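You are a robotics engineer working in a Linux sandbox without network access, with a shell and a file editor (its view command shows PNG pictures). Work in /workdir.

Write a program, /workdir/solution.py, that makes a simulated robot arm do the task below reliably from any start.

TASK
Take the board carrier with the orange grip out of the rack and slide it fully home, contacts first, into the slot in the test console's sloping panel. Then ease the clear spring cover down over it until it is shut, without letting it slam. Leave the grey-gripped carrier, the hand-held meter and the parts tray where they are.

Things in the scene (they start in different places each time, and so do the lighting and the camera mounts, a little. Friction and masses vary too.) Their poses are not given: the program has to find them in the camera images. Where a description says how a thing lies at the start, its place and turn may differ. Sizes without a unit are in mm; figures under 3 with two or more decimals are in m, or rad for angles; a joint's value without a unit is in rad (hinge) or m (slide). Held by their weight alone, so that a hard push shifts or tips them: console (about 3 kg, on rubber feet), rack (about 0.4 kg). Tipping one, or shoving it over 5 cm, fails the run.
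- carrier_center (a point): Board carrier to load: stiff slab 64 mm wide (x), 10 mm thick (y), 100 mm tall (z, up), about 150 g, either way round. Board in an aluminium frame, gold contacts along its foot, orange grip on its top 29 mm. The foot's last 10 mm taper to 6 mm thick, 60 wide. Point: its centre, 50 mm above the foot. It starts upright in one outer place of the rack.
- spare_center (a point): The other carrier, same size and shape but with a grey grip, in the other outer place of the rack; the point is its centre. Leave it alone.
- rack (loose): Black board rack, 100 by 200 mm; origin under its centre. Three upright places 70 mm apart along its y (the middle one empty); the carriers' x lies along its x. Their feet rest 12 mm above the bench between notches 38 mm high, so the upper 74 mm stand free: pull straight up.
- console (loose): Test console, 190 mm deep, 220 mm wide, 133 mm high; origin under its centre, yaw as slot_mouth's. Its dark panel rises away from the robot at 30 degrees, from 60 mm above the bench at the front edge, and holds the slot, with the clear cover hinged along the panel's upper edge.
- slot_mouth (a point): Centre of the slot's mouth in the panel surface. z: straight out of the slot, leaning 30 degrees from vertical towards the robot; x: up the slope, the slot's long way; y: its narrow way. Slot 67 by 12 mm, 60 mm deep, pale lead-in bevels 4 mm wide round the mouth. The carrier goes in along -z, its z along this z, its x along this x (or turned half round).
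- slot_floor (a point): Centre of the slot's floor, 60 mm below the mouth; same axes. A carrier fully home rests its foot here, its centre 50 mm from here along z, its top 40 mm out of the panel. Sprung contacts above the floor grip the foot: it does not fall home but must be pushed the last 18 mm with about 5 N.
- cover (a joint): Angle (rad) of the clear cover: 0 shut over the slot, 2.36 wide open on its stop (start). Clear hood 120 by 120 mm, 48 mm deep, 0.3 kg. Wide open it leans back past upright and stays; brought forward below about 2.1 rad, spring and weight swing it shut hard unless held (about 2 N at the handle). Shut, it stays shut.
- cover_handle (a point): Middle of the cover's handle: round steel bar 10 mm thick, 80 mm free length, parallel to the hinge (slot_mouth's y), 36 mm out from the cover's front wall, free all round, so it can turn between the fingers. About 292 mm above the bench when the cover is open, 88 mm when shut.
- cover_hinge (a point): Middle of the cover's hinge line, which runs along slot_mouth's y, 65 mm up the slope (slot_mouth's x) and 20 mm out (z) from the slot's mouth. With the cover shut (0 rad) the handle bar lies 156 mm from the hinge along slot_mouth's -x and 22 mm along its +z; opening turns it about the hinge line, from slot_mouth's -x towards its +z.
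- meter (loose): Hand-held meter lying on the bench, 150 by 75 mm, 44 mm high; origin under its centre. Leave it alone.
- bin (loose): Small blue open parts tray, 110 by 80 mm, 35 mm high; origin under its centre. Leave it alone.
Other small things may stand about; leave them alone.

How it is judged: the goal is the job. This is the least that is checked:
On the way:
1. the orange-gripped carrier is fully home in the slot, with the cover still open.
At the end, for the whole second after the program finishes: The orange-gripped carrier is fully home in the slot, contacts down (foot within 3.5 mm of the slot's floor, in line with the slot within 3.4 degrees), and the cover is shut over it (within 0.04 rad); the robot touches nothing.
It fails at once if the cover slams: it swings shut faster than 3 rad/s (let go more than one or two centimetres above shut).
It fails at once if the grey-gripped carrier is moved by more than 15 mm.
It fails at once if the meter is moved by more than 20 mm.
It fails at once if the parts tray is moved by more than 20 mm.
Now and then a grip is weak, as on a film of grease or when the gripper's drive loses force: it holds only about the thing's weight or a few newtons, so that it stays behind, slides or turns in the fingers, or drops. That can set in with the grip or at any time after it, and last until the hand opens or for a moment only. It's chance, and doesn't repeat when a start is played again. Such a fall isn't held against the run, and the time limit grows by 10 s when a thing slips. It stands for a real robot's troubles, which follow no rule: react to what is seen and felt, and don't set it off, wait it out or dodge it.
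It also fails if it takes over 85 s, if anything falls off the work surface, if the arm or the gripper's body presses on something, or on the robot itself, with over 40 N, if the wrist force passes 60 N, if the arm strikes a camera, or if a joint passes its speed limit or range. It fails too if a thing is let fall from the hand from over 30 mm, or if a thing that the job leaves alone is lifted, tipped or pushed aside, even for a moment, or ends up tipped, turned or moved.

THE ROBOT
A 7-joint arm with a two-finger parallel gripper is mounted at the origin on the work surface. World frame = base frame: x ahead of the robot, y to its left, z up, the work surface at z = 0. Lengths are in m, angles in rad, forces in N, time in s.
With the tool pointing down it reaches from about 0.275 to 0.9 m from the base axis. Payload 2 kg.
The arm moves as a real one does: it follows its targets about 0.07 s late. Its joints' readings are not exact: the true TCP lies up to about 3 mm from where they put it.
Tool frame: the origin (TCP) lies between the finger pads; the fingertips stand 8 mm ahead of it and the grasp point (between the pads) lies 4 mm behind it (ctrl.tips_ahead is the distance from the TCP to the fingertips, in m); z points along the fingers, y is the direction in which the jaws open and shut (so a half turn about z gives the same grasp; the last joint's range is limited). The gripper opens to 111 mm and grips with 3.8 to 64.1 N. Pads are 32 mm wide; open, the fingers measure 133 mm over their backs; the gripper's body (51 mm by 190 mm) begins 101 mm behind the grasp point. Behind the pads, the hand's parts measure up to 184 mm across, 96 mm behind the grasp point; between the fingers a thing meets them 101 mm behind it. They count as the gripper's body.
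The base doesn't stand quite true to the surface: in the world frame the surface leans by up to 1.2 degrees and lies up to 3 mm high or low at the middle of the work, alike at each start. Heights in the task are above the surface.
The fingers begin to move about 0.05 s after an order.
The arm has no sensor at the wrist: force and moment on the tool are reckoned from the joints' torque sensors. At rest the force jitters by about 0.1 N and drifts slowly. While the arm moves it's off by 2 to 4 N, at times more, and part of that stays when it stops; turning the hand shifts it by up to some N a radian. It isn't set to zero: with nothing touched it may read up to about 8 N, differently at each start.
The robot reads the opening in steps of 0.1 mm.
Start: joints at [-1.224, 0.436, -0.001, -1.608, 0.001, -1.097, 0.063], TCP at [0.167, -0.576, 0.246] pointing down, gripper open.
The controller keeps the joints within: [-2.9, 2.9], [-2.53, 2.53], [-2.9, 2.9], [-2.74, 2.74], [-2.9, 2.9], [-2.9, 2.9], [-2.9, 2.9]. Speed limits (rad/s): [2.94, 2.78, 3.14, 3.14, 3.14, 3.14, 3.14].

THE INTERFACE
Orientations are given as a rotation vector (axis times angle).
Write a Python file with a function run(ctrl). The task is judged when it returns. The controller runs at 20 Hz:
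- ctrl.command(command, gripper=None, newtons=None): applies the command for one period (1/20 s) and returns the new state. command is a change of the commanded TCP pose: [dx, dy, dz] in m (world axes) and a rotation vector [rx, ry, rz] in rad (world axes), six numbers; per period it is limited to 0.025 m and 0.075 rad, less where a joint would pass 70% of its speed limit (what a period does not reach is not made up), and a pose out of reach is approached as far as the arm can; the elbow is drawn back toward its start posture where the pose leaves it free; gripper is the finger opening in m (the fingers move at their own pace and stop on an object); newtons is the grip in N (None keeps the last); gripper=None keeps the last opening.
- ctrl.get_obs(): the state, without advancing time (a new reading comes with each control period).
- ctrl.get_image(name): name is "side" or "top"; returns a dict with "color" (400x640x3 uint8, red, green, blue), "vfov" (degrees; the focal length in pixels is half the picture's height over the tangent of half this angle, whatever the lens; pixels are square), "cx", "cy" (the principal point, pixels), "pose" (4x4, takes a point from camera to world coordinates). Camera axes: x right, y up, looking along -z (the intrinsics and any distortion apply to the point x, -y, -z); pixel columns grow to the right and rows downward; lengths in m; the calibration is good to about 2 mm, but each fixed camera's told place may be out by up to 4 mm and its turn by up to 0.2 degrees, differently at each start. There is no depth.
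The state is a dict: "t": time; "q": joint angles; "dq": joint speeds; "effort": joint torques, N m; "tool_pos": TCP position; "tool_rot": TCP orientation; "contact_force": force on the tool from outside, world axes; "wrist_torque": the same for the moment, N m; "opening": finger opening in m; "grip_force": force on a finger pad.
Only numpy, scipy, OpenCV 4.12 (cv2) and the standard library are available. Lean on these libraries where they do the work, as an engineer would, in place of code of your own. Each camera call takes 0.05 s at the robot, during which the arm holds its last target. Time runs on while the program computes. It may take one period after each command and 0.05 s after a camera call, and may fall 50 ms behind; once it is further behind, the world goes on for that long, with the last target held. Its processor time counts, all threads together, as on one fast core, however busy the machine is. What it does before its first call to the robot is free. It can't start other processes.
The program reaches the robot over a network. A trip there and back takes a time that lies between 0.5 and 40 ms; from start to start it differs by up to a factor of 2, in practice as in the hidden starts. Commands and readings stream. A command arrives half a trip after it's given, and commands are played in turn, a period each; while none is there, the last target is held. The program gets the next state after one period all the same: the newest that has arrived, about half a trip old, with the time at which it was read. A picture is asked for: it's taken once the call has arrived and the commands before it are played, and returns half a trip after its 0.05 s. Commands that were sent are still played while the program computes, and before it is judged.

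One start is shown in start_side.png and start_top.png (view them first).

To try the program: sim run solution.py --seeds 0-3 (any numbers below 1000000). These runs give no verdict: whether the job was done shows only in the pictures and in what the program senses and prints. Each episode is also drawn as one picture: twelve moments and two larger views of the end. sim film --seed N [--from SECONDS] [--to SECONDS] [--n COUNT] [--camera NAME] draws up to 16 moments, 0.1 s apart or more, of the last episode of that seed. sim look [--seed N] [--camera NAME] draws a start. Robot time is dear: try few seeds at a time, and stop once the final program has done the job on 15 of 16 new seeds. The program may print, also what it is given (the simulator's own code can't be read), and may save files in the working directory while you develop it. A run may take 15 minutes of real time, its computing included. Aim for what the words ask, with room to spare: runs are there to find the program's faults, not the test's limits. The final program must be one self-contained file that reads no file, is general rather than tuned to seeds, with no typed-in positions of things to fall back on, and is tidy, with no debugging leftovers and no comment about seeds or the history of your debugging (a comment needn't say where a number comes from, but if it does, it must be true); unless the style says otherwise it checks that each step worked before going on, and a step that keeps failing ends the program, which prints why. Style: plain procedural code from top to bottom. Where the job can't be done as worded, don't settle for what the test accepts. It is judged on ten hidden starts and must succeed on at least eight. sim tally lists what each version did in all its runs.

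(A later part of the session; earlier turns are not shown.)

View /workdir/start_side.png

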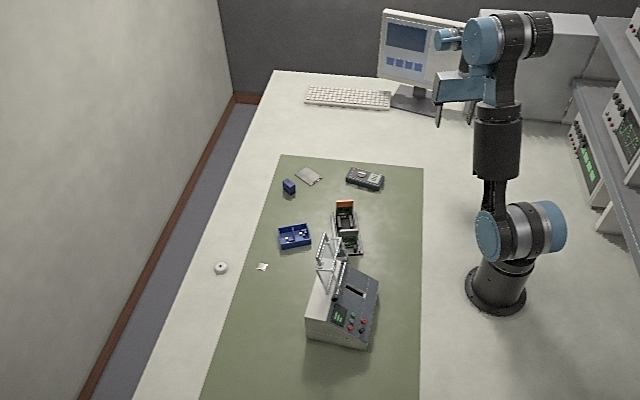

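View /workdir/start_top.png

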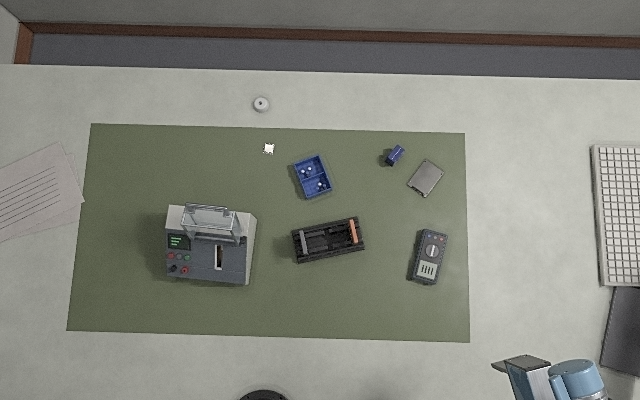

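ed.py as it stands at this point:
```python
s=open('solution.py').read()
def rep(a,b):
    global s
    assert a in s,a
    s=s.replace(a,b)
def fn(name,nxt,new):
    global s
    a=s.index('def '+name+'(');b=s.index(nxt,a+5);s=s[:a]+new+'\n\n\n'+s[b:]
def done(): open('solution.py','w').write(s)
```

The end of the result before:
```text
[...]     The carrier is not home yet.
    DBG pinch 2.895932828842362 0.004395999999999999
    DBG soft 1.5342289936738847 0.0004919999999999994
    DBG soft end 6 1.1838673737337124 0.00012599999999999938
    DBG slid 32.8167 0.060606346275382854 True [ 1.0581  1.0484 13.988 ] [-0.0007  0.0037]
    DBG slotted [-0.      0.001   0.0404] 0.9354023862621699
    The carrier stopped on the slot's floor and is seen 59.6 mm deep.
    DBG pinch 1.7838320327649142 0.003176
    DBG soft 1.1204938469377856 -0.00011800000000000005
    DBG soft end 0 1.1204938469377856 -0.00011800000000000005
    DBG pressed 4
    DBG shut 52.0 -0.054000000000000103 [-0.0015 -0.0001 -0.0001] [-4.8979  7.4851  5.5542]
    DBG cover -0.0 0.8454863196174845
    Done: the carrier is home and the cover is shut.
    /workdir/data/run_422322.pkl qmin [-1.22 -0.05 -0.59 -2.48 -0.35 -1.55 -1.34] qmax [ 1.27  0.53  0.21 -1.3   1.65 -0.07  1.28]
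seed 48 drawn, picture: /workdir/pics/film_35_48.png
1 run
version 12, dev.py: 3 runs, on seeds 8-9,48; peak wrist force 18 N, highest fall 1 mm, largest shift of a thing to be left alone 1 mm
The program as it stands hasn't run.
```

```bash
cd /workdir; grep -q DBG solution.py && cp solution.py solution_dbg.py; sed -i '/DBG/d' solution.py; python3 -m py_compile solution.py; awk 'length>120' solution.py; wc -l solution.py; sed -n '1,60p;290,$p' solution.py | cut -c1-125 | head -c 29000
```

```bash
cd /workdir; sed -n '/^def back_out/,$p' solution.py | grep -v DBG
```

```text
992 solution.py
"""Load the orange-gripped carrier into the console's slot, then ease the cover shut.

Poses are 4x4 matrices in metres; the shapes matched to the pictures are in millimetres.
A hand pose is the TCP's, with z up the fingers (towards the wrist) and y across the jaws.
A carrier pose has its origin in the middle of the carrier's top edge.
"""
import itertools
from types import SimpleNamespace

import cv2
import numpy as np
from scipy.optimize import least_squares
from scipy.spatial.transform import Rotation
from scipy.special import expit

CAMERAS = ("top", "side")
PERIOD = 0.05
TOOL_TO_HAND = np.diag([1.0, -1.0, -1.0, 1.0])

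# The robot's mounting: the bench is the plane z = a x + b y + c (measured by touch and by camera).
BENCH_PLANE = np.array([-0.016, 0.0015, 0.0073])

# The arm: each joint's axis and the offset to the next joint (fitted to the robot's own readings).
JOINT_AXES = np.array([[0, 0, 1], [0, 1, 0], [0, 0, 1], [0, -1, 0], [0, 0, 1], [0, -1, 0], [0, 0, 1.0]])
LINKS = np.array([[0, 0, 0.31], [0, 0.09, 0.528], [0, -0.078, 0], [0, 0, 0.422],
                  [0, -0.05, 0], [0, 0, 0.35], [0, 0, 0]])
JOINT_LIMITS = np.array([2.9, 2.53, 2.9, 2.74, 2.9, 2.9, 2.9])

CARRIER_HEIGHT = 0.100
CARRIER_WIDTH = 0.064
CARRIER_THICKNESS = 0.010
RACKED_TOP = 0.112          # a racked carrier's top above the bench
NOTCH_DEPTH = 0.038
SLOT_DEPTH = 0.060
MOUTH_HEIGHT = 0.0975
PANEL_SLOPE = np.radians(30)
HINGE = np.array([0.065, 0.0, 0.020])       # from the slot's mouth
HANDLE = np.array([-0.156, 0.0, 0.022])     # from the hinge, cover shut
COVER_OPEN = 2.36
HANDLE_THICKNESS = 0.010

# Boxes (x0, x1, y0, y1, z0, z1), in millimetres, that the hand keeps out of.
PANEL_BOUNDS = (-110, 73, -78, 148, -90, 4)         # about the slot's mouth
HOUSING_BOUNDS = (55, 128, -78, 148, -10, 136)      # about the point on the bench under the slot's mouth
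COVER_BOUNDS = (-165, 10, -69, 69, -30, 38)         # about the hinge, turning with the cover
RACK_BOUNDS = (-52, 52, -102, 102, -10, 48)         # about the rack's origin
SPARE_BOUNDS = (-38, 38, 59, 81, 0, 118)            # likewise

GRIP_DEPTH = 0.020          # TCP below the carrier's top
GRIP_PITCH = 0.22           # the hand leans this much less than the slot, which spares elbow and wrist
JAW_ROOM = 0.030            # the open jaws exceed a thing's size by this much
CARRY_HEIGHT = 0.24         # TCP height at which the carrier clears the rack and the hand the cover
PUSH = 13.0                 # newtons with which the carrier is seated
SOFT_GRIP, LIGHT_GRIP, FULL_GRIP = 4.0, 20.0, 64.0      # newtons
HANDLE_DEPTH = 0.008        # handle bar behind the TCP
LEAN_OPEN, LEAN_SHUT = -0.2, 0.28           # the hand's lean towards the robot while on the handle


# ---------------------------------------------------------------- geometry

    raise RuntimeError("the console cannot be found in the pictures")


def outline(view, points):
    corners = project(view, points.reshape(-1, 3))
    return corners[cv2.convexHull(corners.astype(np.float32), returnPoints=False).ravel()]


def facing(view, faces):
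    """The projections of those faces that are turned towards the camera."""
    return [face for face in project(view, faces)
            if cv2.contourArea(face.astype(np.float32), oriented=True) < -0.1]


def patch(robot, view, points, backdrop=None, hidden=()):
    """The pixels round some world points, less those behind the hand or other given solids."""
    pixels = pixels_round(view, outline(view, points), 5)
    for solid in [place(hand_pose(robot), part) for part in HAND_PARTS] + list(hidden):
        pixels = pixels[:, coverage(outline(view, solid), pixels) < 0.02]
    colour = view.image[pixels[1], pixels[0]]
    to_tones = np.array([[0.3, 0], [0.6, 2], [0.1, -2]])        # brightness; green less blue
    return SimpleNamespace(
        view=view, pixels=pixels, orange=colour @ [1, -0.75, -0.25], tones=colour @ to_tones,
        backdrop=backdrop and backdrop.image[pixels[1], pixels[0]] @ to_tones)


def carrier_error(area, carrier, fingers=()):
    """Mismatch, in units of the pixels' scatter, between a patch and the carrier at a pose.

    The orange grip is matched by hue. Given a backdrop, the whole slab is matched against it too.
    """
    view, pixels = area.view, area.pixels
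    side = relative(carrier, view.pose)[1, 3] * carrier[:3, 1]
    near = [finger for finger in fingers if (finger.mean(axis=(0, 1)) - carrier[:3, 3]) @ side > 0]
    parts = [[outline(view, finger) for finger in near], facing(view, place(carrier, ORANGE_GRIP))]
    if area.backdrop is not None:
        parts += [facing(view, place(carrier, CARRIER_FACES)), [outline(view, finger) for finger in fingers]]
    bare, layers = np.ones(pixels.shape[1]), []
    for face in itertools.chain(*parts):
        layers.append(np.minimum(coverage(face, pixels, 3.0), bare))
        bare = bare - layers[-1]
    grip = layers[len(near):len(near) + len(parts[1])]
    error = paint_error(grip + [np.ones_like(bare)], area.orange) / 6
    if area.backdrop is not None:
        error = np.r_[error, np.arcsinh(paint_error(layers + list(bare * area.backdrop.T), area.tones) / 20)]
    return error


def fit_carrier(areas, pose_of, spread, steps=30):
    """The pose pose_of(params) that best matches the patches, params being about 0 +- spread."""
    def error(params):
        pose = pose_of(params * spread)
        return np.concatenate([params] + [carrier_error(area, pose) for area in areas])

    fit = least_squares(error, np.zeros(len(spread)), ftol=1e-4, max_nfev=steps)
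    return pose_of(fit.x * spread), fit.cost


def orange_blob(view):
    """The pixels of the orange grip (red buttons are smaller and less yellow), or None."""
    for blob in sorted(reddish_blobs(view), key=len, reverse=True):
        colour = view.image[blob[:, 1], blob[:, 0]].mean(axis=0)
        if len(blob) > 75 and yellowness(colour) > 0.2 * redness(colour):
            return blob
    return None


def find_racked_carrier(robot, views):
    """The pose of the carrier standing in the rack."""
    blob = orange_blob(views[0])
    if blob is None:
        raise RuntimeError("the orange grip cannot be found in the pictures")
    points = np.array([unproject(views[0], pixel, RACKED_TOP - 0.005)[:2] for pixel in blob], np.float32)
    dx, dy, x, y = cv2.fitLine(points, cv2.DIST_L2, 0, 0.001, 0.001).ravel()
    guess = on_bench(x, y, np.arctan(dy / dx), RACKED_TOP)
    area = patch(robot, views[0], place(guess, ORANGE_GRIP))
    return fit_carrier([area], lambda p: guess @ shift(p[0], p[1]) @ turn(z=p[2]), [0.005, 0.005, 0.2])[0]


def find_slotted_carrier(robot, views, slot):
    """The pose of the carrier if it stands in the slot, at whatever depth; otherwise None."""
    areas = [patch(robot, view, place(slot, box(-40, 40, -12, 12, 0, 100))) for view in views]
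    guess = min((slot @ shift(z=top) for top in np.arange(0.04, 0.095, 0.005)),
                key=lambda pose: sum(np.square(carrier_error(area, pose)).sum() for area in areas))
    pose, cost = fit_carrier(areas, lambda p: guess @ shift(*p), [0.0003, 0.0003, 0.01])
    match = 1 - 2 * cost / sum(np.square((area.orange - area.orange.mean()) / 6).sum()
                               for area in areas if len(area.orange))
    return pose if match > 0.6 and np.abs(relative(slot, pose)[:2, 3]).max() < 0.005 else None


def find_fallen_carrier(robot, views, scene):
    """The pose of the carrier, however it lies or leans."""
    top, side = views
    blobs = [orange_blob(view) for view in views]
    if blobs[0] is None:
        raise RuntimeError("the carrier is lost from sight")
    middle = unproject(top, blobs[0].mean(axis=0), CARRIER_THICKNESS)
    if blobs[1] is not None:
        fit = least_squares(lambda point: np.ravel([project(view, point) - blob.mean(axis=0)
                                                    for view, blob in zip(views, blobs)]), middle)
        if np.abs(fit.fun).max() < 4:
            middle = fit.x
    console = np.r_[place(scene.slot, box(*PANEL_BOUNDS)), place(scene.console, box(*HOUSING_BOUNDS))]
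    behind = relative(scene.console, shift(*middle))[1, 3] < HOUSING_BOUNDS[2] / 1000
    reach = place(shift(*middle), box(-90, 90, -90, 90, -40, 20))
    areas = [patch(robot, top, reach, scene.backdrops[0]),
             patch(robot, side, reach, scene.backdrops[1], [console] if behind else [])]

    def best_fit(guesses, change, spread):
        ranked = sorted(guesses, key=lambda guess: sum(
            np.square(carrier_error(area, guess @ np.linalg.inv(ORANGE_MIDDLE))).sum() for area in areas))
        return min((fit_carrier(areas, lambda p: guess @ change(p) @ np.linalg.inv(ORANGE_MIDDLE), spread, 12)
                    for guess in ranked[:3]), key=lambda result: result[1])

    yaws = np.radians(np.arange(0, 360, 20))
    flat, flat_cost = best_fit(
        [on_bench(*middle[:2], yaw, CARRIER_THICKNESS / 2) @ turn(x=np.pi / 2) for yaw in yaws],
        lambda p: shift(x=p[0], z=p[1]) @ turn(y=p[2]), [0.01, 0.01, 0.3])
    leaning, leaning_cost = best_fit(
        [shift(*middle) @ turn(z=yaw) @ turn(x=tip) @ turn(y=skew)
         for yaw in yaws for tip in (0.2, 0.8, 1.4, 2.0) for skew in (-0.5, 0, 0.5)],
        lambda p: shift(*p[:3]) @ turn(*p[3:]), [0.01] * 3 + [0.3] * 3)
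    nearly_flat = abs(leaning[2, 1]) > 0.97 and abs(leaning[2, 3] - flat[2, 3]) < 0.009
    return flat if nearly_flat or flat_cost < 1.05 * leaning_cost else leaning


def find_held_carrier(robot, scene, grip):
    """The carrier's pose in the hand as seen now, and the angle by which it has turned in the fingers."""
    views, hand = look(robot), hand_pose(robot)
    half = grip.width * 500
    fingers = [(FINGER + [0, half, 0]) * [1, side, 1] for side in (1, -1)]
    reach = place(hand @ grip.carrier, box(-70, 70, -10, 10, -120, 10))
    by_edges = grip.width == CARRIER_WIDTH
    hidden = [place(hand, finger) for finger in fingers if by_edges]
    areas = [patch(robot, view, reach, backdrop, hidden) for view, backdrop in zip(views, scene.backdrops)]
    spread = np.array([0.001, 0.001, 0.001, 0.004, 0.004, 0.05])

    def poses(params):
        *offset, across, along, angle = params * spread
        true_hand = hand @ shift(*offset)
        return true_hand, true_hand @ shift(x=across, z=along) @ turn(y=angle) @ grip.carrier

    def error(params):
        true_hand, carrier = poses(params)
        solids = [place(true_hand, finger) for finger in fingers if not by_edges]
        return np.concatenate([params] + [carrier_error(area, carrier, solids) for area in areas])

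    start = min((np.array([0, 0, 0, 0, along, angle]) / spread
                 for along in (0.008, 0, -0.008, -0.016) for angle in np.linspace(-0.6, 0.6, 9)),
                key=lambda params: np.square(error(params)).sum())
    params = start + least_squares(lambda p: error(start + p), np.zeros(6), ftol=1e-4, max_nfev=15).x
    return relative(hand, poses(params)[1]), abs(params[5] * spread[5])


def cover_looks_shut(robot, scene):
    """Whether the steel handle stands out in hue from the bench where the shut cover has it."""
    def handle_at(angle):
        return scene.slot @ shift(*HINGE) @ turn(y=angle) @ shift(*HANDLE)

    reach = place(handle_at(0), box(-12, 15, -55, 55, -15, 25))
    hood = place(scene.slot, box(-66, 65, -80, 150, -40, 55))
    angles, matches = np.arange(-0.1, 0.2, 0.01), []
    for view, backdrop in zip(look(robot), scene.backdrops):
        pixels = patch(robot, view, reach, hidden=[hood]).pixels
        if pixels.shape[1] < 150:
            continue
        now, before = (yellowness(seen.image[pixels[1], pixels[0]]) for seen in (view, backdrop))
        shapes = [np.max([coverage(outline(view, place(handle_at(angle), part)), pixels, 2.0)
                          for part in HANDLE_PARTS], axis=0) for angle in angles]
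        matches.append(np.corrcoef(before - now, shapes)[0, 1:])
    if not matches:
        return False
    match = np.mean(matches, axis=0)
    return match.max() > 0.25 and abs(angles[match.argmax()]) < 0.035


# ---------------------------------------------------------------- motion

def hand_pose(robot):
    """The hand's pose as the joints report it."""
    return shift(*robot.state["tool_pos"]) @ turn(*robot.state["tool_rot"]) @ TOOL_TO_HAND


def step(robot, target, opening=None, newtons=None):
    """Command a pose for one period. If the grip under watch slackens, squeeze as hard as possible."""
    if opening is not None:
        robot.watched_grip = 0.0
    elif robot.state["grip_force"] < 0.85 * robot.watched_grip:
        print("The grip has slackened.")
        robot.watched_grip, newtons = 0.0, FULL_GRIP
    robot.state = robot.ctrl.command(difference(robot.target, target), opening, newtons)
    robot.target = target


def rest(robot, periods):
    """Hold still and return the mean force on the hand."""
    forces = []
    for _ in range(periods):
        step(robot, robot.target)
        forces.append(robot.state["contact_force"])
    return np.mean(forces, axis=0)


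def easing(seconds):
    """Shares of the way, one for each period, of a minimum-jerk move."""
    time = np.linspace(0, 1, int(seconds / PERIOD) + 2)[1:]
    return time ** 3 * (10 - 15 * time + 6 * time ** 2)


def try_move(robot, goal, speed=0.24, max_force=18.0):
    """Move in a straight line. On meeting something, go back a little and return False."""
    start, zero = robot.target, robot.state["contact_force"]
    length, angle = np.linalg.norm(difference(start, goal).reshape(2, 3), axis=1)
    path = [between(start, goal, share)
            for share in easing(max(length / speed, np.sqrt(length / 0.12), angle / 0.7))]
    for index, target in enumerate(path):
        # Slow down where the joints would race, as they do when the wrist is nearly straight.
        last = robot.target
        turns = np.linalg.pinv(arm_model(robot.state["q"])[1]) @ difference(last, target)
        parts = min(int(np.abs(turns).max() / 0.06) + 1, 6)
        for part in range(1, parts):
            step(robot, between(last, target, part / parts))
        step(robot, target)
        if np.linalg.norm(robot.state["contact_force"] - zero) > max_force:
            for earlier in path[max(index - 10, 0):index][::-1]:
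                step(robot, earlier)
            return False
    return True


def move(robot, goal, speed=0.24):
    if not try_move(robot, goal, speed):
        raise RuntimeError("the hand met something in its way")


def settle(robot):
    """With the hand in free air, take out what is left between its target and its reading."""
    goal = robot.target
    for _ in range(4):
        rest(robot, 3)
        errors = []
        for _ in range(4):
            rest(robot, 1)
            errors.append(difference(goal, hand_pose(robot)))
        error = np.mean(errors, axis=0)
        robot.target = moved(goal, error)
        move(robot, goal)
        if np.linalg.norm(error[:3]) < 0.003 and np.linalg.norm(error[3:]) < 0.01:
            return
    raise RuntimeError("the arm cannot reach the pose it needs")


def press(robot, direction, distance, newtons):
    """Creep along a direction until it is resisted with the given force. False if it never is."""
    zero = rest(robot, 2)
    for _ in range(int(distance / 0.0002)):
        step(robot, shift(*direction * 0.0002) @ robot.target)
        if (zero - robot.state["contact_force"]) @ direction > newtons:
            return True
    return False


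def give_way(force, threshold):
    """The distance to yield in one period to a force."""
    return np.clip((force - np.clip(force, -threshold, threshold)) * 3e-5, -3e-4, 3e-4)


def set_jaws(robot, opening, newtons=None):
    """Order an opening and wait for the fingers to stop."""
    step(robot, robot.target, opening, newtons)
    rest(robot, 3)
    for _ in range(40):
        before = robot.state["opening"]
        rest(robot, 1)
        if abs(robot.state["opening"] - before) < 0.0002:
            return


def holds(robot, width):
    return abs(robot.state["opening"] - width) < 0.003


def pinch(robot, width, newtons):
    """Close softly and centre the hand on the thing by feel, then grip. True if the thing is held."""
    def push():
        return (robot.state["contact_force"] - zero) @ robot.target[:3, 1]

    def gap():
        return robot.state["opening"] - width

    rest(robot, 3)
    zero = rest(robot, 3)
    for order in np.arange(robot.state["opening"], width - 0.002, -0.0012):
        step(robot, robot.target, order, SOFT_GRIP)
        if abs(push()) > 1.2 and gap() > 0.002:
            move(robot, robot.target @ shift(y=np.sign(push()) * min(gap() / 2, 0.003)))
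            rest(robot, 4)
            zero = rest(robot, 2)
    set_jaws(robot, 0.0)
    # A carrier rocked over in its notch holds the soft jaws ajar; a firm grip would drag the rack along.
    side, narrowest = np.sign(push()) * (abs(push()) > 0.4), gap()
    for _ in range(30):
        narrowest = min(narrowest, gap())
        if not side or gap() < 0.0002 or gap() > narrowest + 0.0003 or side * push() < -2:
            break
        step(robot, robot.target @ shift(y=side * min(gap() / 2, 0.0004)))
    set_jaws(robot, 0.0, newtons)
    return holds(robot, width)


# ---------------------------------------------------------------- choosing a grasp

def arm_model(joints):
    """The hand's pose, the Jacobian and the joints' places."""
    pose, places, axes = np.eye(4), [], []
    for angle, axis, link in zip(joints, JOINT_AXES, LINKS):
        places.append(pose[:3, 3].copy())
        axes.append(pose[:3, :3] @ axis)
        pose[:3, :3] = pose[:3, :3] @ cv2.Rodrigues(axis * angle)[0]
        pose[:3, 3] += pose[:3, :3] @ link
    jacobian = np.c_[np.cross(axes, pose[:3, 3] - places), axes].T
    return pose @ turn(y=np.pi), jacobian, places


def joint_margin(robot, route):
    """Roughly the least room the joints would have along a route; negative if it cannot be followed."""
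    joints, margin = np.array(robot.state["q"]), np.inf
    for start, goal in zip([robot.target] + route, route):
        for share in np.linspace(0.05, 1, 20):
            pose, jacobian, places = arm_model(joints)
            drift = (robot.start_joints - joints) * [0, 1, 1, 1, 1, 1, 0] * 0.06
            change = drift + np.linalg.pinv(jacobian) @ (
                difference(pose, between(start, goal, share)) - jacobian @ drift)
            joints += change
            margin = min(margin, (JOINT_LIMITS - np.abs(joints)).min())
            if margin < 0 or np.abs(change).max() > 0.4 or places[3][2] < 0.35:
                return -1.0
    return margin


def hand_is_clear(scene, hand, opening):
    """Whether the open hand keeps off the console, its cover, the rack and the other carrier."""
    back = opening * 500 + 11
    spans = [(-16, 16, back - 11, back, -8, 100), (-16, 16, -back, 11 - back, -8, 100),
             (-28, 28, -98, 98, 98, 195), (-50, 50, -50, 50, 195, 410)]
    points = place(hand, np.concatenate([np.mgrid[x0:x1:5j, y0:y1:9j, z0:z1:9j].reshape(3, -1).T
                                         for x0, x1, y0, y1, z0, z1 in spans]))
    for frame, bounds in scene.obstacles:
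        local = (points - frame[:3, 3]) @ frame[:3, :3] * 1000
        if ((local > bounds[::2]) & (local < bounds[1::2])).all(axis=1).any():
            return False
    return True


def raised(pose, height):
    return shift(z=max(height - pose[2, 3], 0)) @ pose


def face_grip(scene, carrier):
    """The usual grip, on the faces of a standing carrier."""
    hold = shift(z=-GRIP_DEPTH) @ turn(y=GRIP_PITCH)
    show = scene.slot @ shift(x=-0.01, z=CARRIER_HEIGHT + 0.06) @ hold
    beside = raised(shift(*-0.16 * scene.slot[:3, 1]) @ show, CARRY_HEIGHT)
    return SimpleNamespace(hand=carrier @ hold, carrier=np.linalg.inv(hold), width=CARRIER_THICKNESS, newtons=30,
                           lying=False, way_out=carrier[:3, 2], above=raised(carrier @ hold, CARRY_HEIGHT),
                           route=[beside, show], depth=SLOT_DEPTH + 0.005)


def edge_grips(robot, scene, carrier):
    """The grips across the edges of a standing or lying carrier, the handiest first."""
    lying = carrier[2, 2] < 0.7
    if lying:
        if carrier[2, 1] < 0:
            carrier = carrier @ turn(z=np.pi)
        # The fingertips' lowest corner comes level with the carrier's underside.
        options = [shift(y=-CARRIER_THICKNESS / 2, z=-depth) @ turn(x=lean - np.pi / 2)
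                  @ shift(y=0.016, z=robot.ctrl.tips_ahead)
                  for lean, depth in ((0.6, 0.024), (0.35, 0.024), (0.17, 0.024), (0, 0.008), (0, 0.024))]
    else:
        options = [shift(z=-GRIP_DEPTH) @ turn(x=lean) for lean in (0.35, 0.6, 0.1, -0.35)]
    for hold, way_round, spin in itertools.product(options, (0, np.pi), (np.pi / 2, -np.pi / 2)):
        hold = hold @ turn(z=spin)
        beside = scene.console @ shift(-0.06, -0.16, 0.3) @ turn(z=way_round) @ turn(x=lying * np.pi / 2) @ hold
        show = scene.slot @ shift(z=CARRIER_HEIGHT + 0.06) @ turn(z=way_round) @ hold
        # The carrier goes in only so far that fingertips and gripper body stay off the panel and its buttons.
        room = min(place(hold, rect(-16, 16, -40, 40, -8))[:, 2].min() - 0.008,
                   place(hold, HAND_PARTS[0])[..., 2].min() - 0.01)
        yield SimpleNamespace(hand=carrier @ hold, carrier=np.linalg.inv(hold), width=CARRIER_WIDTH, newtons=50,
                              lying=lying, way_out=np.array([0, 0, 1.0]), above=raised(carrier @ hold, 0.3),
                              route=[beside, show], depth=min(CARRIER_HEIGHT + room, 0.05))


def choose_grip(robot, scene, carrier):
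    """By the faces if the carrier stands and there is room for that; otherwise by the edges."""
    def has_room(grip, *more):
        poses = [shift(z=0.002) @ grip.hand, grip.above, *more]
        return all(hand_is_clear(scene, between(start, goal, share), grip.width + JAW_ROOM)
                   for start, goal in zip(poses, poses[1:]) for share in np.linspace(0, 1, 8))

    if carrier[:3, 0] @ scene.slot[:3, 0] < 0:
        carrier = carrier @ turn(z=np.pi)
    grip = face_grip(scene, carrier)
    over_slot = np.linalg.norm(relative(scene.slot, carrier)[:2, 3]) < 0.06
    if carrier[2, 2] >= 0.7 and (over_slot or has_room(grip)):
        return grip
    for grip in edge_grips(robot, scene, carrier):
        stood = shift(*-(0.06 + grip.depth) * scene.slot[:3, 2]) @ grip.route[-1]
        route = [grip.above, grip.hand, grip.above, *grip.route, stood, *grip.route[::-1], scene.lookout]
        if has_room(grip, grip.route[0]) and joint_margin(robot, route) > 0.1:
            return grip
    raise RuntimeError("the carrier lies where the hand cannot take hold of it")


# ---------------------------------------------------------------- the job

def survey(robot):
    """Find the console, the carrier and the rack."""
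    slot = find_console(robot)
    views = look(robot, 2)
    racked = find_racked_carrier(robot, views)
    # The black rack extends to the darker side of the carrier.
    rack = min((racked @ turn(z=yaw) @ shift(y=0.07, z=-RACKED_TOP) for yaw in (0, np.pi)),
               key=lambda pose: cv2.getRectSubPix(
                   views[0].image, (15, 15), tuple(project(views[0], pose[:3, 3]))).mean())
    console = slot @ turn(y=PANEL_SLOPE) @ shift(z=-MOUTH_HEIGHT)
    return SimpleNamespace(
        slot=slot, console=console, racked=racked, backdrops=views,
        lookout=slot @ shift(x=-0.01, z=0.14) @ turn(y=GRIP_PITCH),
        obstacles=[(slot, PANEL_BOUNDS), (console, HOUSING_BOUNDS),
                   (slot @ shift(*HINGE) @ turn(y=COVER_OPEN), COVER_BOUNDS),
                   (rack, RACK_BOUNDS), (rack, SPARE_BOUNDS)])


def let_go(robot, grip, way_out):
    """Open and draw back. Fingers on the edges open less, since in the slot one is near the hinge."""
    set_jaws(robot, grip.width + (JAW_ROOM if grip.width == CARRIER_THICKNESS else 0.012), LIGHT_GRIP)
    move(robot, shift(*0.05 * way_out) @ robot.target, 0.06)


def take_hold(robot, grip):
    """Come down on the carrier and grip it. False, with the hand drawn back, if that fails."""
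    step(robot, robot.target, grip.width + JAW_ROOM, LIGHT_GRIP)
    ready = shift(*0.045 * grip.way_out) @ grip.hand
    if np.linalg.norm(difference(robot.target, ready)[:3]) > 0.1:
        move(robot, grip.above)
    move(robot, ready)
    settle(robot)
    arrived = try_move(robot, shift(z=0.006 * grip.lying) @ grip.hand, 0.04, 7)
    if arrived and grip.lying:
        press(robot, -grip.way_out, 0.009, 3)
        step(robot, shift(z=0.002) @ robot.target)
    if arrived and pinch(robot, grip.width, grip.newtons):
        return True
    print("The fingers missed the carrier.")
    let_go(robot, grip, grip.way_out)
    return False


def grip_is_firm(robot, direction):
    """Press the held thing against its support: a sound grip passes the force on without sliding."""
    firm = press(robot, direction, 0.003, 5)
    step(robot, shift(*-0.0005 * direction) @ robot.target)
    rest(robot, 3)
    if not firm:
        print("The fingers slide.")
    return firm


def carry(robot, grip):
    """Lift the carrier and bring it over the slot. False if it leaves the fingers."""
    robot.watched_grip = grip.newtons
    clear = shift(*0.045 * grip.way_out) @ robot.target
    for pose in [clear, raised(clear, grip.above[2, 3])] + grip.route:
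        move(robot, pose, 0.05 if pose is clear else 0.24)
        if not holds(robot, grip.width):
            return False
    settle(robot)
    return holds(robot, grip.width)


def slide_in(robot, grip, mouth, limit, newtons):
    """Push the carrier down a slot, yielding sideways, until it stops or is `limit` deep.

    Returns the depth reached and whether the carrier stopped against something.
    """
    zero, depths = rest(robot, 3), []
    for _ in range(300):
        force = (robot.state["contact_force"] - zero) @ mouth[:3, :3]
        depth = CARRIER_HEIGHT - relative(mouth, hand_pose(robot) @ grip.carrier)[2, 3]
        depths.append(depth)
        near_floor = depth > SLOT_DEPTH - 0.007
        stalled = len(depths) > 16 and depth - depths[-8 if near_floor else -16] < 0.0003
        stopped = stalled and force[2] > 0.7 * newtons or np.linalg.norm(force) > 35
        if stopped or depth > limit or not holds(robot, grip.width):
            break
        if near_floor and robot.watched_grip > LIGHT_GRIP:
            # A lighter grip lets the carrier square itself on the floor.
            robot.watched_grip = LIGHT_GRIP
            step(robot, robot.target, newtons=LIGHT_GRIP)
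        pace = 0.00025 if near_floor else 0.0004 if -0.006 < depth < 0.016 else 0.001
        advance = np.clip((newtons - force[2]) * pace / newtons, -0.0002, pace)
        if force[2] > 0.6 * newtons:
            advance = np.clip((newtons - force[2]) * 2e-5, -0.0002, advance)
        step(robot, shift(*mouth[:3, :3] @ np.r_[give_way(force[:2], 1.5), -advance]) @ robot.target)
    return depth, stopped


def insert(robot, grip, mouth, limit, newtons):
    """Line the carrier up just outside a slot and slide it in."""
    move(robot, mouth @ shift(z=CARRIER_HEIGHT + 0.01) @ np.linalg.inv(grip.carrier), 0.07)
    settle(robot)
    return slide_in(robot, grip, mouth, limit, newtons)


def back_out(robot, mouth):
    """Take the load off a carrier that has caught, and draw it clear."""
    step(robot, shift(*0.002 * mouth[:3, 2]) @ robot.target)
    rest(robot, 4)
    move(robot, shift(*0.03 * mouth[:3, 2]) @ robot.target, 0.04)


def return_to_rack(robot, scene, grip):
    """Stand a carrier that has turned in the fingers back in the rack, for a fresh grip."""
    notch = scene.racked @ shift(z=NOTCH_DEPTH - CARRIER_HEIGHT)
    move(robot, shift(z=0.02) @ grip.route[0])
    move(robot, scene.racked @ shift(z=0.15) @ np.linalg.inv(grip.carrier))
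    for offset in (0, 0.003, -0.003, 0.006, -0.006):
        if not holds(robot, grip.width):
            return
        depth, _ = insert(robot, grip, notch @ shift(x=offset), NOTCH_DEPTH - 0.006, 5)
        if depth > NOTCH_DEPTH / 2:
            let_go(robot, grip, notch[:3, 2])
            return
        back_out(robot, notch)
    raise RuntimeError("the slipped carrier does not go back into the rack")


def put_in_slot(robot, scene, grip):
    """From over the slot: check the grip, insert and let go. True if the slot's floor was felt."""
    by_faces = grip.width == CARRIER_THICKNESS
    for offset in (0, 0.004, -0.004):
        seen, turned = find_held_carrier(robot, scene, grip)
        if turned < 0.13:
            # What the carrier rested on set its angle better than the cameras can tell it.
            grip.carrier = shift(*((seen - grip.carrier) @ shift(z=-0.05))[:3, 3]) @ grip.carrier
        elif by_faces:
            print("The carrier has turned in the fingers.")
            grip.carrier = shift(y=-seen[1, 3]) @
```

```text
def back_out(robot, mouth):
    """Take the load off a carrier that has caught, and draw it clear."""
    step(robot, shift(*0.002 * mouth[:3, 2]) @ robot.target)
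    rest(robot, 4)
    move(robot, shift(*0.03 * mouth[:3, 2]) @ robot.target, 0.04)


def return_to_rack(robot, scene, grip):
    """Stand a carrier that has turned in the fingers back in the rack, for a fresh grip."""
    notch = scene.racked @ shift(z=NOTCH_DEPTH - CARRIER_HEIGHT)
    move(robot, shift(z=0.02) @ grip.route[0])
    move(robot, scene.racked @ shift(z=0.15) @ np.linalg.inv(grip.carrier))
    for offset in (0, 0.003, -0.003, 0.006, -0.006):
        if not holds(robot, grip.width):
            return
        depth, _ = insert(robot, grip, notch @ shift(x=offset), NOTCH_DEPTH - 0.006, 5)
        if depth > NOTCH_DEPTH / 2:
            let_go(robot, grip, notch[:3, 2])
            return
        back_out(robot, notch)
    raise RuntimeError("the slipped carrier does not go back into the rack")


def put_in_slot(robot, scene, grip):
    """From over the slot: check the grip, insert and let go. True if the slot's floor was felt."""
    by_faces = grip.width == CARRIER_THICKNESS
    for offset in (0, 0.004, -0.004):
        seen, turned = find_held_carrier(robot, scene, grip)
        if turned < 0.13:
            # What the carrier rested on set its angle better than the cameras can tell it.
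            grip.carrier = shift(*((seen - grip.carrier) @ shift(z=-0.05))[:3, 3]) @ grip.carrier
        elif by_faces:
            print("The carrier has turned in the fingers.")
            grip.carrier = shift(y=-seen[1, 3]) @ seen
            return_to_rack(robot, scene, grip)
            return False
        else:
            grip.carrier = seen
        depth, stopped = insert(robot, grip, scene.slot @ shift(y=offset), grip.depth, PUSH)
        if not holds(robot, grip.width):
            return False
        if depth > 0.02:
            return leave_in_slot(robot, scene, grip, depth, stopped)
        print("The carrier caught at the slot's mouth.")
        back_out(robot, scene.slot)
        move(robot, grip.route[-1])
        settle(robot)
    raise RuntimeError("the carrier does not enter the slot")


def leave_in_slot(robot, scene, grip, depth, stopped):
    """Let go of the inserted carrier and draw back. True if it had stopped on the slot's floor."""
    step(robot, shift(*0.0004 * scene.slot[:3, 2]) @ robot.target)
    let_go(robot, grip, scene.slot[:3, 2])
    if grip.width == CARRIER_WIDTH:
        for pose in grip.route[::-1]:
            move(robot, pose)
    move(robot, scene.lookout)
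    return stopped and depth > SLOT_DEPTH - 0.005


def fetch_and_insert(robot, scene, carrier):
    """One try at bringing the carrier from outside the slot. True if the slot's floor was felt."""
    grip = choose_grip(robot, scene, carrier)
    in_rack = carrier is scene.racked
    for _ in range(4):
        if not take_hold(robot, grip):
            return False
        if in_rack:
            scene.racked = robot.target @ grip.carrier
        if not in_rack or grip_is_firm(robot, -grip.way_out):
            return carry(robot, grip) and put_in_slot(robot, scene, grip)
        let_go(robot, grip, grip.way_out)
    raise RuntimeError("the fingers get no firm hold on the carrier")


def push_home(robot, scene, carrier):
    """Grip a carrier that stands in the slot and push it on. True if the slot's floor was felt."""
    grip = face_grip(scene, carrier)
    move(robot, scene.lookout)
    if not take_hold(robot, grip):
        return False
    return leave_in_slot(robot, scene, grip, *slide_in(robot, grip, scene.slot, grip.depth, PUSH))


def search_carrier(robot, scene):
    """Find the carrier again, clearing the view if need be. Returns its pose and whether it is in the slot."""
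    if np.allclose(robot.target, scene.lookout):
        carrier = find_slotted_carrier(robot, look(robot, 2), scene.slot)
        if carrier is not None:
            return carrier, True
    set_jaws(robot, robot.state["opening"] + JAW_ROOM / 2, LIGHT_GRIP)
    move(robot, raised(robot.target, CARRY_HEIGHT))
    move(robot, robot.start_pose)
    views = look(robot, 2)
    carrier = find_slotted_carrier(robot, views, scene.slot)
    if carrier is not None:
        return carrier, True
    change = difference(scene.racked, find_racked_carrier(robot, views))
    if np.linalg.norm(change[:3]) < 0.009 and abs(change[5]) < 0.1:
        return scene.racked, False
    print("The carrier has fallen.")
    return find_fallen_carrier(robot, views, scene), False


def load_carrier(robot, scene):
    """Get the carrier fully home, as felt and as seen, starting afresh from wherever it is after a slip."""
    carrier, in_slot = scene.racked, False
    for _ in range(5):
        felt_floor = push_home(robot, scene, carrier) if in_slot else fetch_and_insert(robot, scene, carrier)
        carrier, in_slot = search_carrier(robot, scene)
        depth = CARRIER_HEIGHT - relative(scene.slot, carrier)[2, 3]
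        if felt_floor and in_slot and depth > SLOT_DEPTH - 0.003:
            print(f"The carrier stopped on the slot's floor and is seen {depth * 1000:.1f} mm deep.")
            return
        print("The carrier is not home yet.")
    raise RuntimeError("the carrier could not be brought home")


def handle_pose(slot, angle):
    """The hand on the cover's handle. It leans early, so that the bar bears on a pad as the cover falls."""
    lean = np.interp(angle, [0.8, COVER_OPEN], [LEAN_SHUT, LEAN_OPEN])
    bar = slot @ shift(*HINGE) @ turn(y=angle) @ shift(*HANDLE)
    return bar @ turn(y=PANEL_SLOPE - angle - lean) @ shift(z=-HANDLE_DEPTH) @ turn(z=np.pi / 2)


def grip_handle(robot, slot):
    """Take a firm hold of the open cover's handle. Returns the force reading of the empty hand."""
    grasp = handle_pose(slot, COVER_OPEN)
    above = grasp @ shift(z=0.045)
    step(robot, robot.target, HANDLE_THICKNESS + JAW_ROOM, LIGHT_GRIP)
    move(robot, above @ shift(y=0.08, z=0.01))
    for offset in (0, 0, 0.008, -0.008):
        move(robot, above @ shift(y=offset))
        settle(robot)
        if try_move(robot, grasp @ shift(y=offset), 0.04, 7):
            zero = rest(robot, 2)
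            if pinch(robot, HANDLE_THICKNESS, LIGHT_GRIP) and grip_is_firm(robot, -grasp[:3, 2]):
                return zero
        print("The handle is not held.")
        set_jaws(robot, HANDLE_THICKNESS + JAW_ROOM)
    raise RuntimeError("the cover's handle cannot be gripped")


def lower_cover(robot, slot, zero):
    """Lead the handle round the hinge, yielding along the radius, until the cover rests on the panel."""
    robot.watched_grip = LIGHT_GRIP
    gripped_at = (robot.target - handle_pose(slot, COVER_OPEN))[:3, 3]
    yielded, hanging = np.zeros(3), 0.0
    ajar = 0.06
    for angle in np.r_[COVER_OPEN - (COVER_OPEN - ajar) * easing(6.0), np.arange(ajar, -0.12, -0.003)]:
        if robot.state["opening"] < HANDLE_THICKNESS / 2:
            print("The handle has left the fingers.")
            break
        force = robot.state["contact_force"] - zero
        if angle >= ajar:
            hanging = force @ slot[:3, 2]
        elif force @ slot[:3, 2] > hanging + 5:
            break
        radius = (slot @ turn(y=angle))[:3, :3] @ HANDLE / np.linalg.norm(HANDLE)
        yielded += radius * give_way(force @ radius, 4.0)
        step(robot, shift(*yielded + gripped_at * angle / COVER_OPEN) @ handle_pose(slot, angle))


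def shut_cover(robot, scene):
    for _ in range(3):
        zero = grip_handle(robot, scene.slot)
        lower_cover(robot, scene.slot, zero)
        set_jaws(robot, HANDLE_THICKNESS + 0.014)
        move(robot, robot.target @ shift(z=0.16), 0.12)
        if cover_looks_shut(robot, scene):
            return
        print("The cover is not shut yet.")
    raise RuntimeError("the cover could not be shut")


def run(ctrl):
    robot = SimpleNamespace(ctrl=ctrl, state=ctrl.get_obs(), watched_grip=0.0,
                            camera_trim={name: np.zeros(3) for name in CAMERAS})
    robot.target = robot.start_pose = hand_pose(robot)
    robot.start_joints = np.array(robot.state["q"])
    try:
        scene = survey(robot)
        load_carrier(robot, scene)
        shut_cover(robot, scene)
    except RuntimeError as reason:
        print(f"Stopped: {reason}.")
        return
    print("Done: the carrier is home and the cover is shut.")
```

```bash
cd /workdir; python3 - <<'E'
from ed import *
rep('''                  @ shift(y=0.016''','''                   @ shift(y=0.016''');rep('''                  for lean, depth in''','''                   for lean, depth in''')
rep('''    """The usual grip, on the faces of a standing carrier."""''','''    """The usual grip, on the faces of a standing carrier.

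    A grip holds: hand (its pose on the carrier), above (the pose over that), carrier (the carrier's pose
    in the hand), route (the poses that lead over the slot) and depth (the furthest to push it in).
    """''')
done()
E
sim run solution.py --seeds 200-207
```

```text
seed 200: ran (49.28 s, 0.62 s of it while the program computed)
  peaks (forces smoothed over 0.04 s; joint_speed as a share of its limit): {'wrist_N': 12.33, 'joint_speed': 0.34}
  printed:
    The fingers slide.
    The carrier stopped on the slot's floor and is seen 60.6 mm deep.
    Done: the carrier is home and the cover is shut.
seed 201: ran (43.65 s, 0.82 s of it while the program computed)
  peaks (forces smoothed over 0.04 s; joint_speed as a share of its limit): {'wrist_N': 11.48, 'joint_speed': 0.34}
  printed:
    The carrier stopped on the slot's floor and is seen 57.6 mm deep.
    Done: the carrier is home and the cover is shut.
seed 202: ran (43.43 s, 0.77 s of it while the program computed)
  peaks (forces smoothed over 0.04 s; joint_speed as a share of its limit): {'wrist_N': 11.59, 'joint_speed': 0.34}
  printed:
    The carrier stopped on the slot's floor and is seen 59.4 mm deep.
    Done: the carrier is home and the cover is shut.
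seed 203: ran (43.3 s, 0.67 s of it while the program computed)
  peaks (forces smoothed over 0.04 s; joint_speed as a share of its limit): {'wrist_N': 10.44, 'joint_speed': 0.35}
  printed:
    The carrier stopped on the slot's floor and is seen 60.4 mm deep.
    Done: the carrier is home and the cover is shut.
seed 204: ran (44.4 s, 0.81 s of it while the program computed)
  peaks (forces smoothed over 0.04 s; joint_speed as a share of its limit): {'wrist_N': 10.46, 'joint_speed': 0.34}
  printed:
    The carrier stopped on the slot's floor and is seen 59.2 mm deep.
    Done: the carrier is home and the cover is shut.
seed 205: ran (42.58 s, 0.68 s of it while the program computed)
  peaks (forces smoothed over 0.04 s; joint_speed as a share of its limit): {'wrist_N': 15.41, 'joint_speed': 0.36}
  printed:
    The carrier stopped on the slot's floor and is seen 60.2 mm deep.
    Done: the carrier is home and the cover is shut.
seed 206: ran (43.03 s, 0.82 s of it while the program computed)
  peaks (forces smoothed over 0.04 s; joint_speed as a share of its limit): {'wrist_N': 14.14, 'joint_speed': 0.36}
  printed:
    The carrier stopped on the slot's floor and is seen 59.1 mm deep.
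    Done: the carrier is home and the cover is shut.
seed 207: ran (42.49 s, 0.73 s of it while the program computed)
  peaks (forces smoothed over 0.04 s; joint_speed as a share of its limit): {'wrist_N': 13.3, 'joint_speed': 0.33}
  printed:
    The carrier stopped on the slot's floor and is seen 59.9 mm deep.
    Done: the carrier is home and the cover is shut.
seed 200 drawn, picture: /workdir/pics/film_43_200.png
seed 201 drawn, picture: /workdir/pics/film_43_201.png
seed 202 drawn, picture: /workdir/pics/film_43_202.png
seed 203 drawn, picture: /workdir/pics/film_43_203.png
seed 204 drawn, picture: /workdir/pics/film_43_204.png
seed 205 drawn, picture: /workdir/pics/film_43_205.png
seed 206 drawn, picture: /workdir/pics/film_43_206.png
seed 207 drawn, picture: /workdir/pics/film_43_207.png
8 run
```

```bash
cd /workdir; sim run solution.py --seeds 208-215 | grep -v drawn; sim tally | tail -2; python3 -c "
import cv2,glob,numpy as np
t=[cv2.resize(cv2.imread(glob.glob(f'pics/film_*_{s}.png')[0])[835:1125,770:1060],None,fx=1.4,fy=1.4,interpolation=2) for s in range(200,216)]
cv2.imwrite('v.png',np.vstack([np.hstack(t[i:i+4]) for i in range(0,16,4)]))"
```

View /workdir/v.png

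```text
seed 208: ran (63.76 s, 0.93 s of it while the program computed)
  peaks (forces smoothed over 0.04 s; joint_speed as a share of its limit): {'wrist_N': 14.71, 'joint_speed': 0.35}
  printed:
    The carrier is not home yet.
    The carrier is not home yet.
    The carrier stopped on the slot's floor and is seen 58.9 mm deep.
    Done: the carrier is home and the cover is shut.
seed 209: ran (51.83 s, 0.78 s of it while the program computed)
  peaks (forces smoothed over 0.04 s; joint_speed as a share of its limit): {'wrist_N': 11.03, 'joint_speed': 0.45}
  printed:
    The fingers slide.
    The carrier stopped on the slot's floor and is seen 59.3 mm deep.
    Done: the carrier is home and the cover is shut.
seed 210: ran (43.36 s, 0.88 s of it while the program computed)
  peaks (forces smoothed over 0.04 s; joint_speed as a share of its limit): {'wrist_N': 11.67, 'joint_speed': 0.34}
  printed:
    The carrier stopped on the slot's floor and is seen 58.9 mm deep.
    Done: the carrier is home and the cover is shut.
seed 211: ran (43.24 s, 0.82 s of it while the program computed)
  peaks (forces smoothed over 0.04 s; joint_speed as a share of its limit): {'wrist_N': 12.63, 'joint_speed': 0.35}
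  printed:
    The carrier stopped on the slot's floor and is seen 58.4 mm deep.
    Done: the carrier is home and the cover is shut.
seed 212: ran (41.83 s, 0.81 s of it while the program computed)
  peaks (forces smoothed over 0.04 s; joint_speed as a share of its limit): {'wrist_N': 12.15, 'joint_speed': 0.34}
  printed:
    The carrier stopped on the slot's floor and is seen 59.5 mm deep.
    Done: the carrier is home and the cover is shut.
seed 213: ran (43.2 s, 0.69 s of it while the program computed)
  peaks (forces smoothed over 0.04 s; joint_speed as a share of its limit): {'wrist_N': 11.12, 'joint_speed': 0.33}
  printed:
    The carrier stopped on the slot's floor and is seen 59.9 mm deep.
    Done: the carrier is home and the cover is shut.
seed 214: ran (43.58 s, 0.76 s of it while the program computed)
  peaks (forces smoothed over 0.04 s; joint_speed as a share of its limit): {'wrist_N': 17.39, 'joint_speed': 0.36}
  printed:
    The carrier stopped on the slot's floor and is seen 59.5 mm deep.
    Done: the carrier is home and the cover is shut.
seed 215: ran (43.28 s, 0.87 s of it while the program computed)
  peaks (forces smoothed over 0.04 s; joint_speed as a share of its limit): {'wrist_N': 11.02, 'joint_speed': 0.35}
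  printed:
    The carrier stopped on the slot's floor and is seen 59.6 mm deep.
    Done: the carrier is home and the cover is shut.
8 run
version 12, dev.py: 3 runs, on seeds 8-9,48; peak wrist force 18 N, highest fall 1 mm, largest shift of a thing to be left alone 1 mm
version 13, solution.py as it stands: 16 runs, on seeds 200-215; peak wrist force 17 N, highest fall 0 mm, largest shift of a thing to be left alone 1 mm
```

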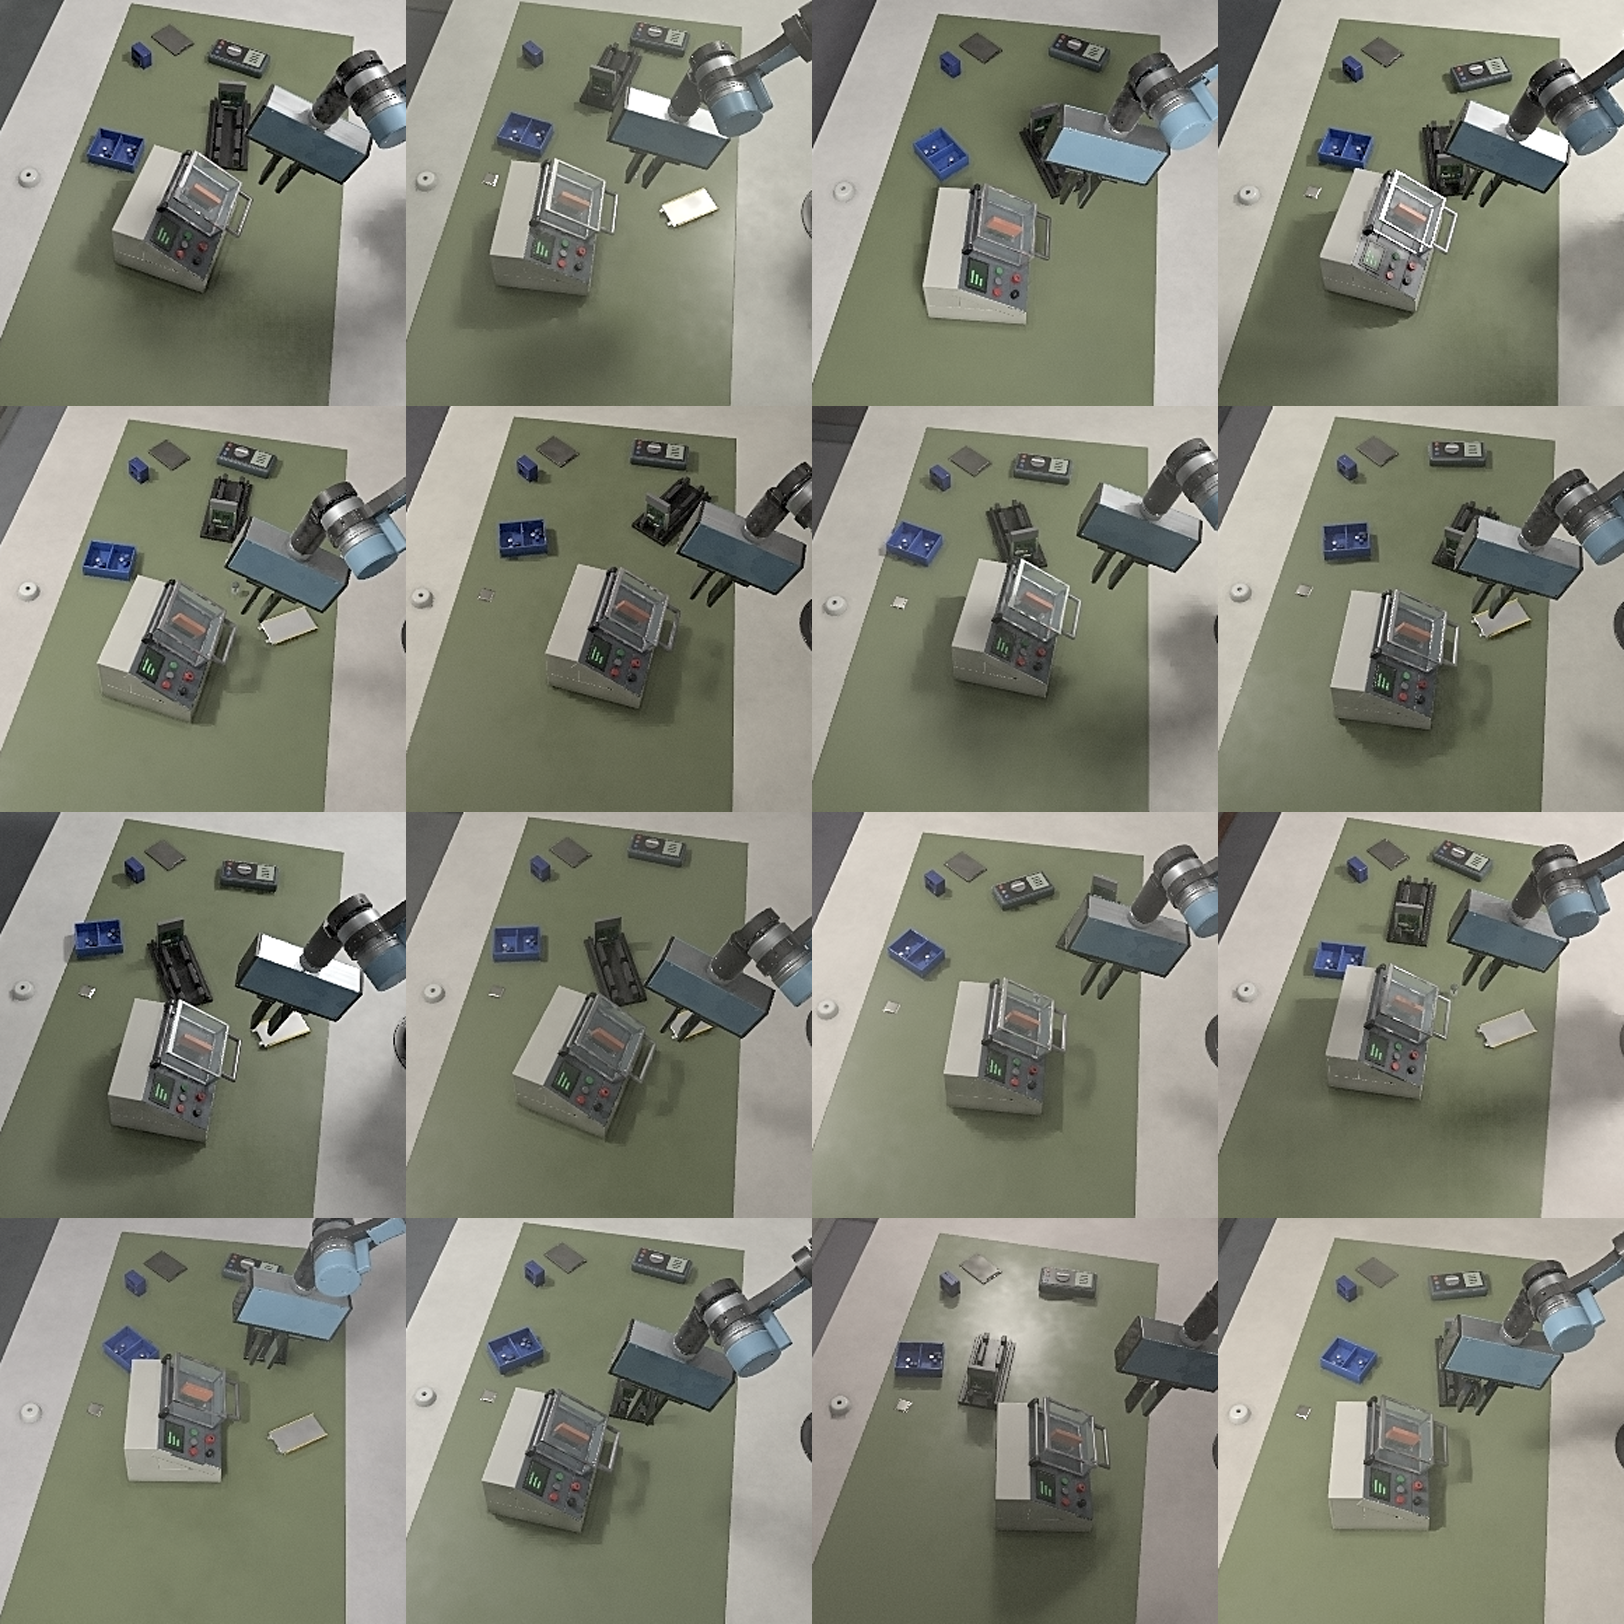

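```bash
cd /workdir; cp pics/film_*_208.png v.png; grep -c "DBG\|ctrl.note\|pickle\|seed" solution.py; sim tally | tail -1
```

View /workdir/v.png

```text
0
version 13, solution.py as it stands: 16 runs, on seeds 200-215; peak wrist force 17 N, highest fall 0 mm, largest shift of a thing to be left alone 1 mm
```

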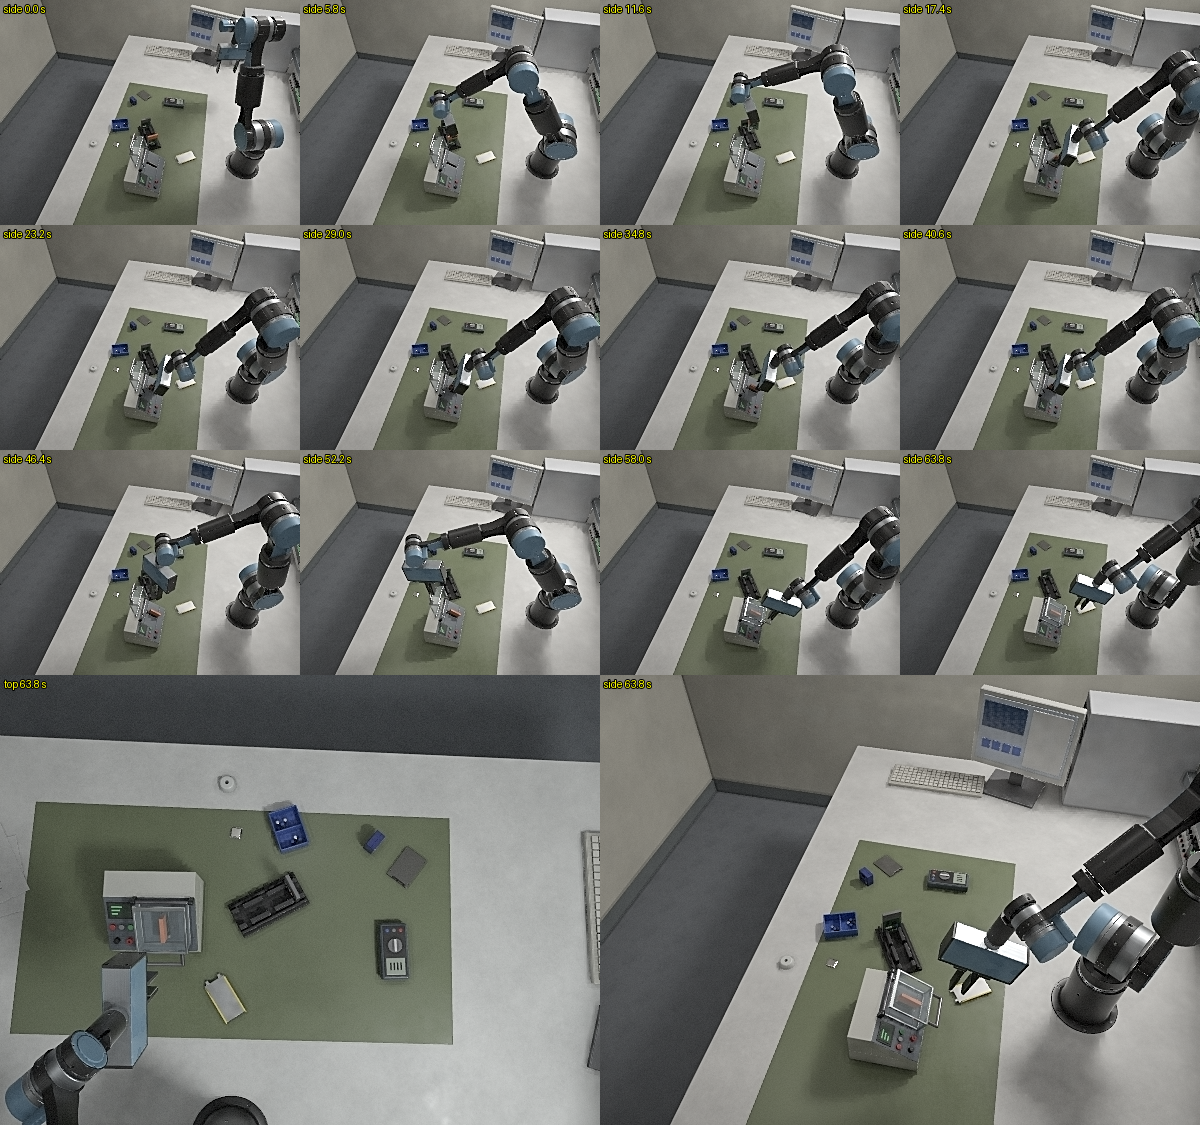

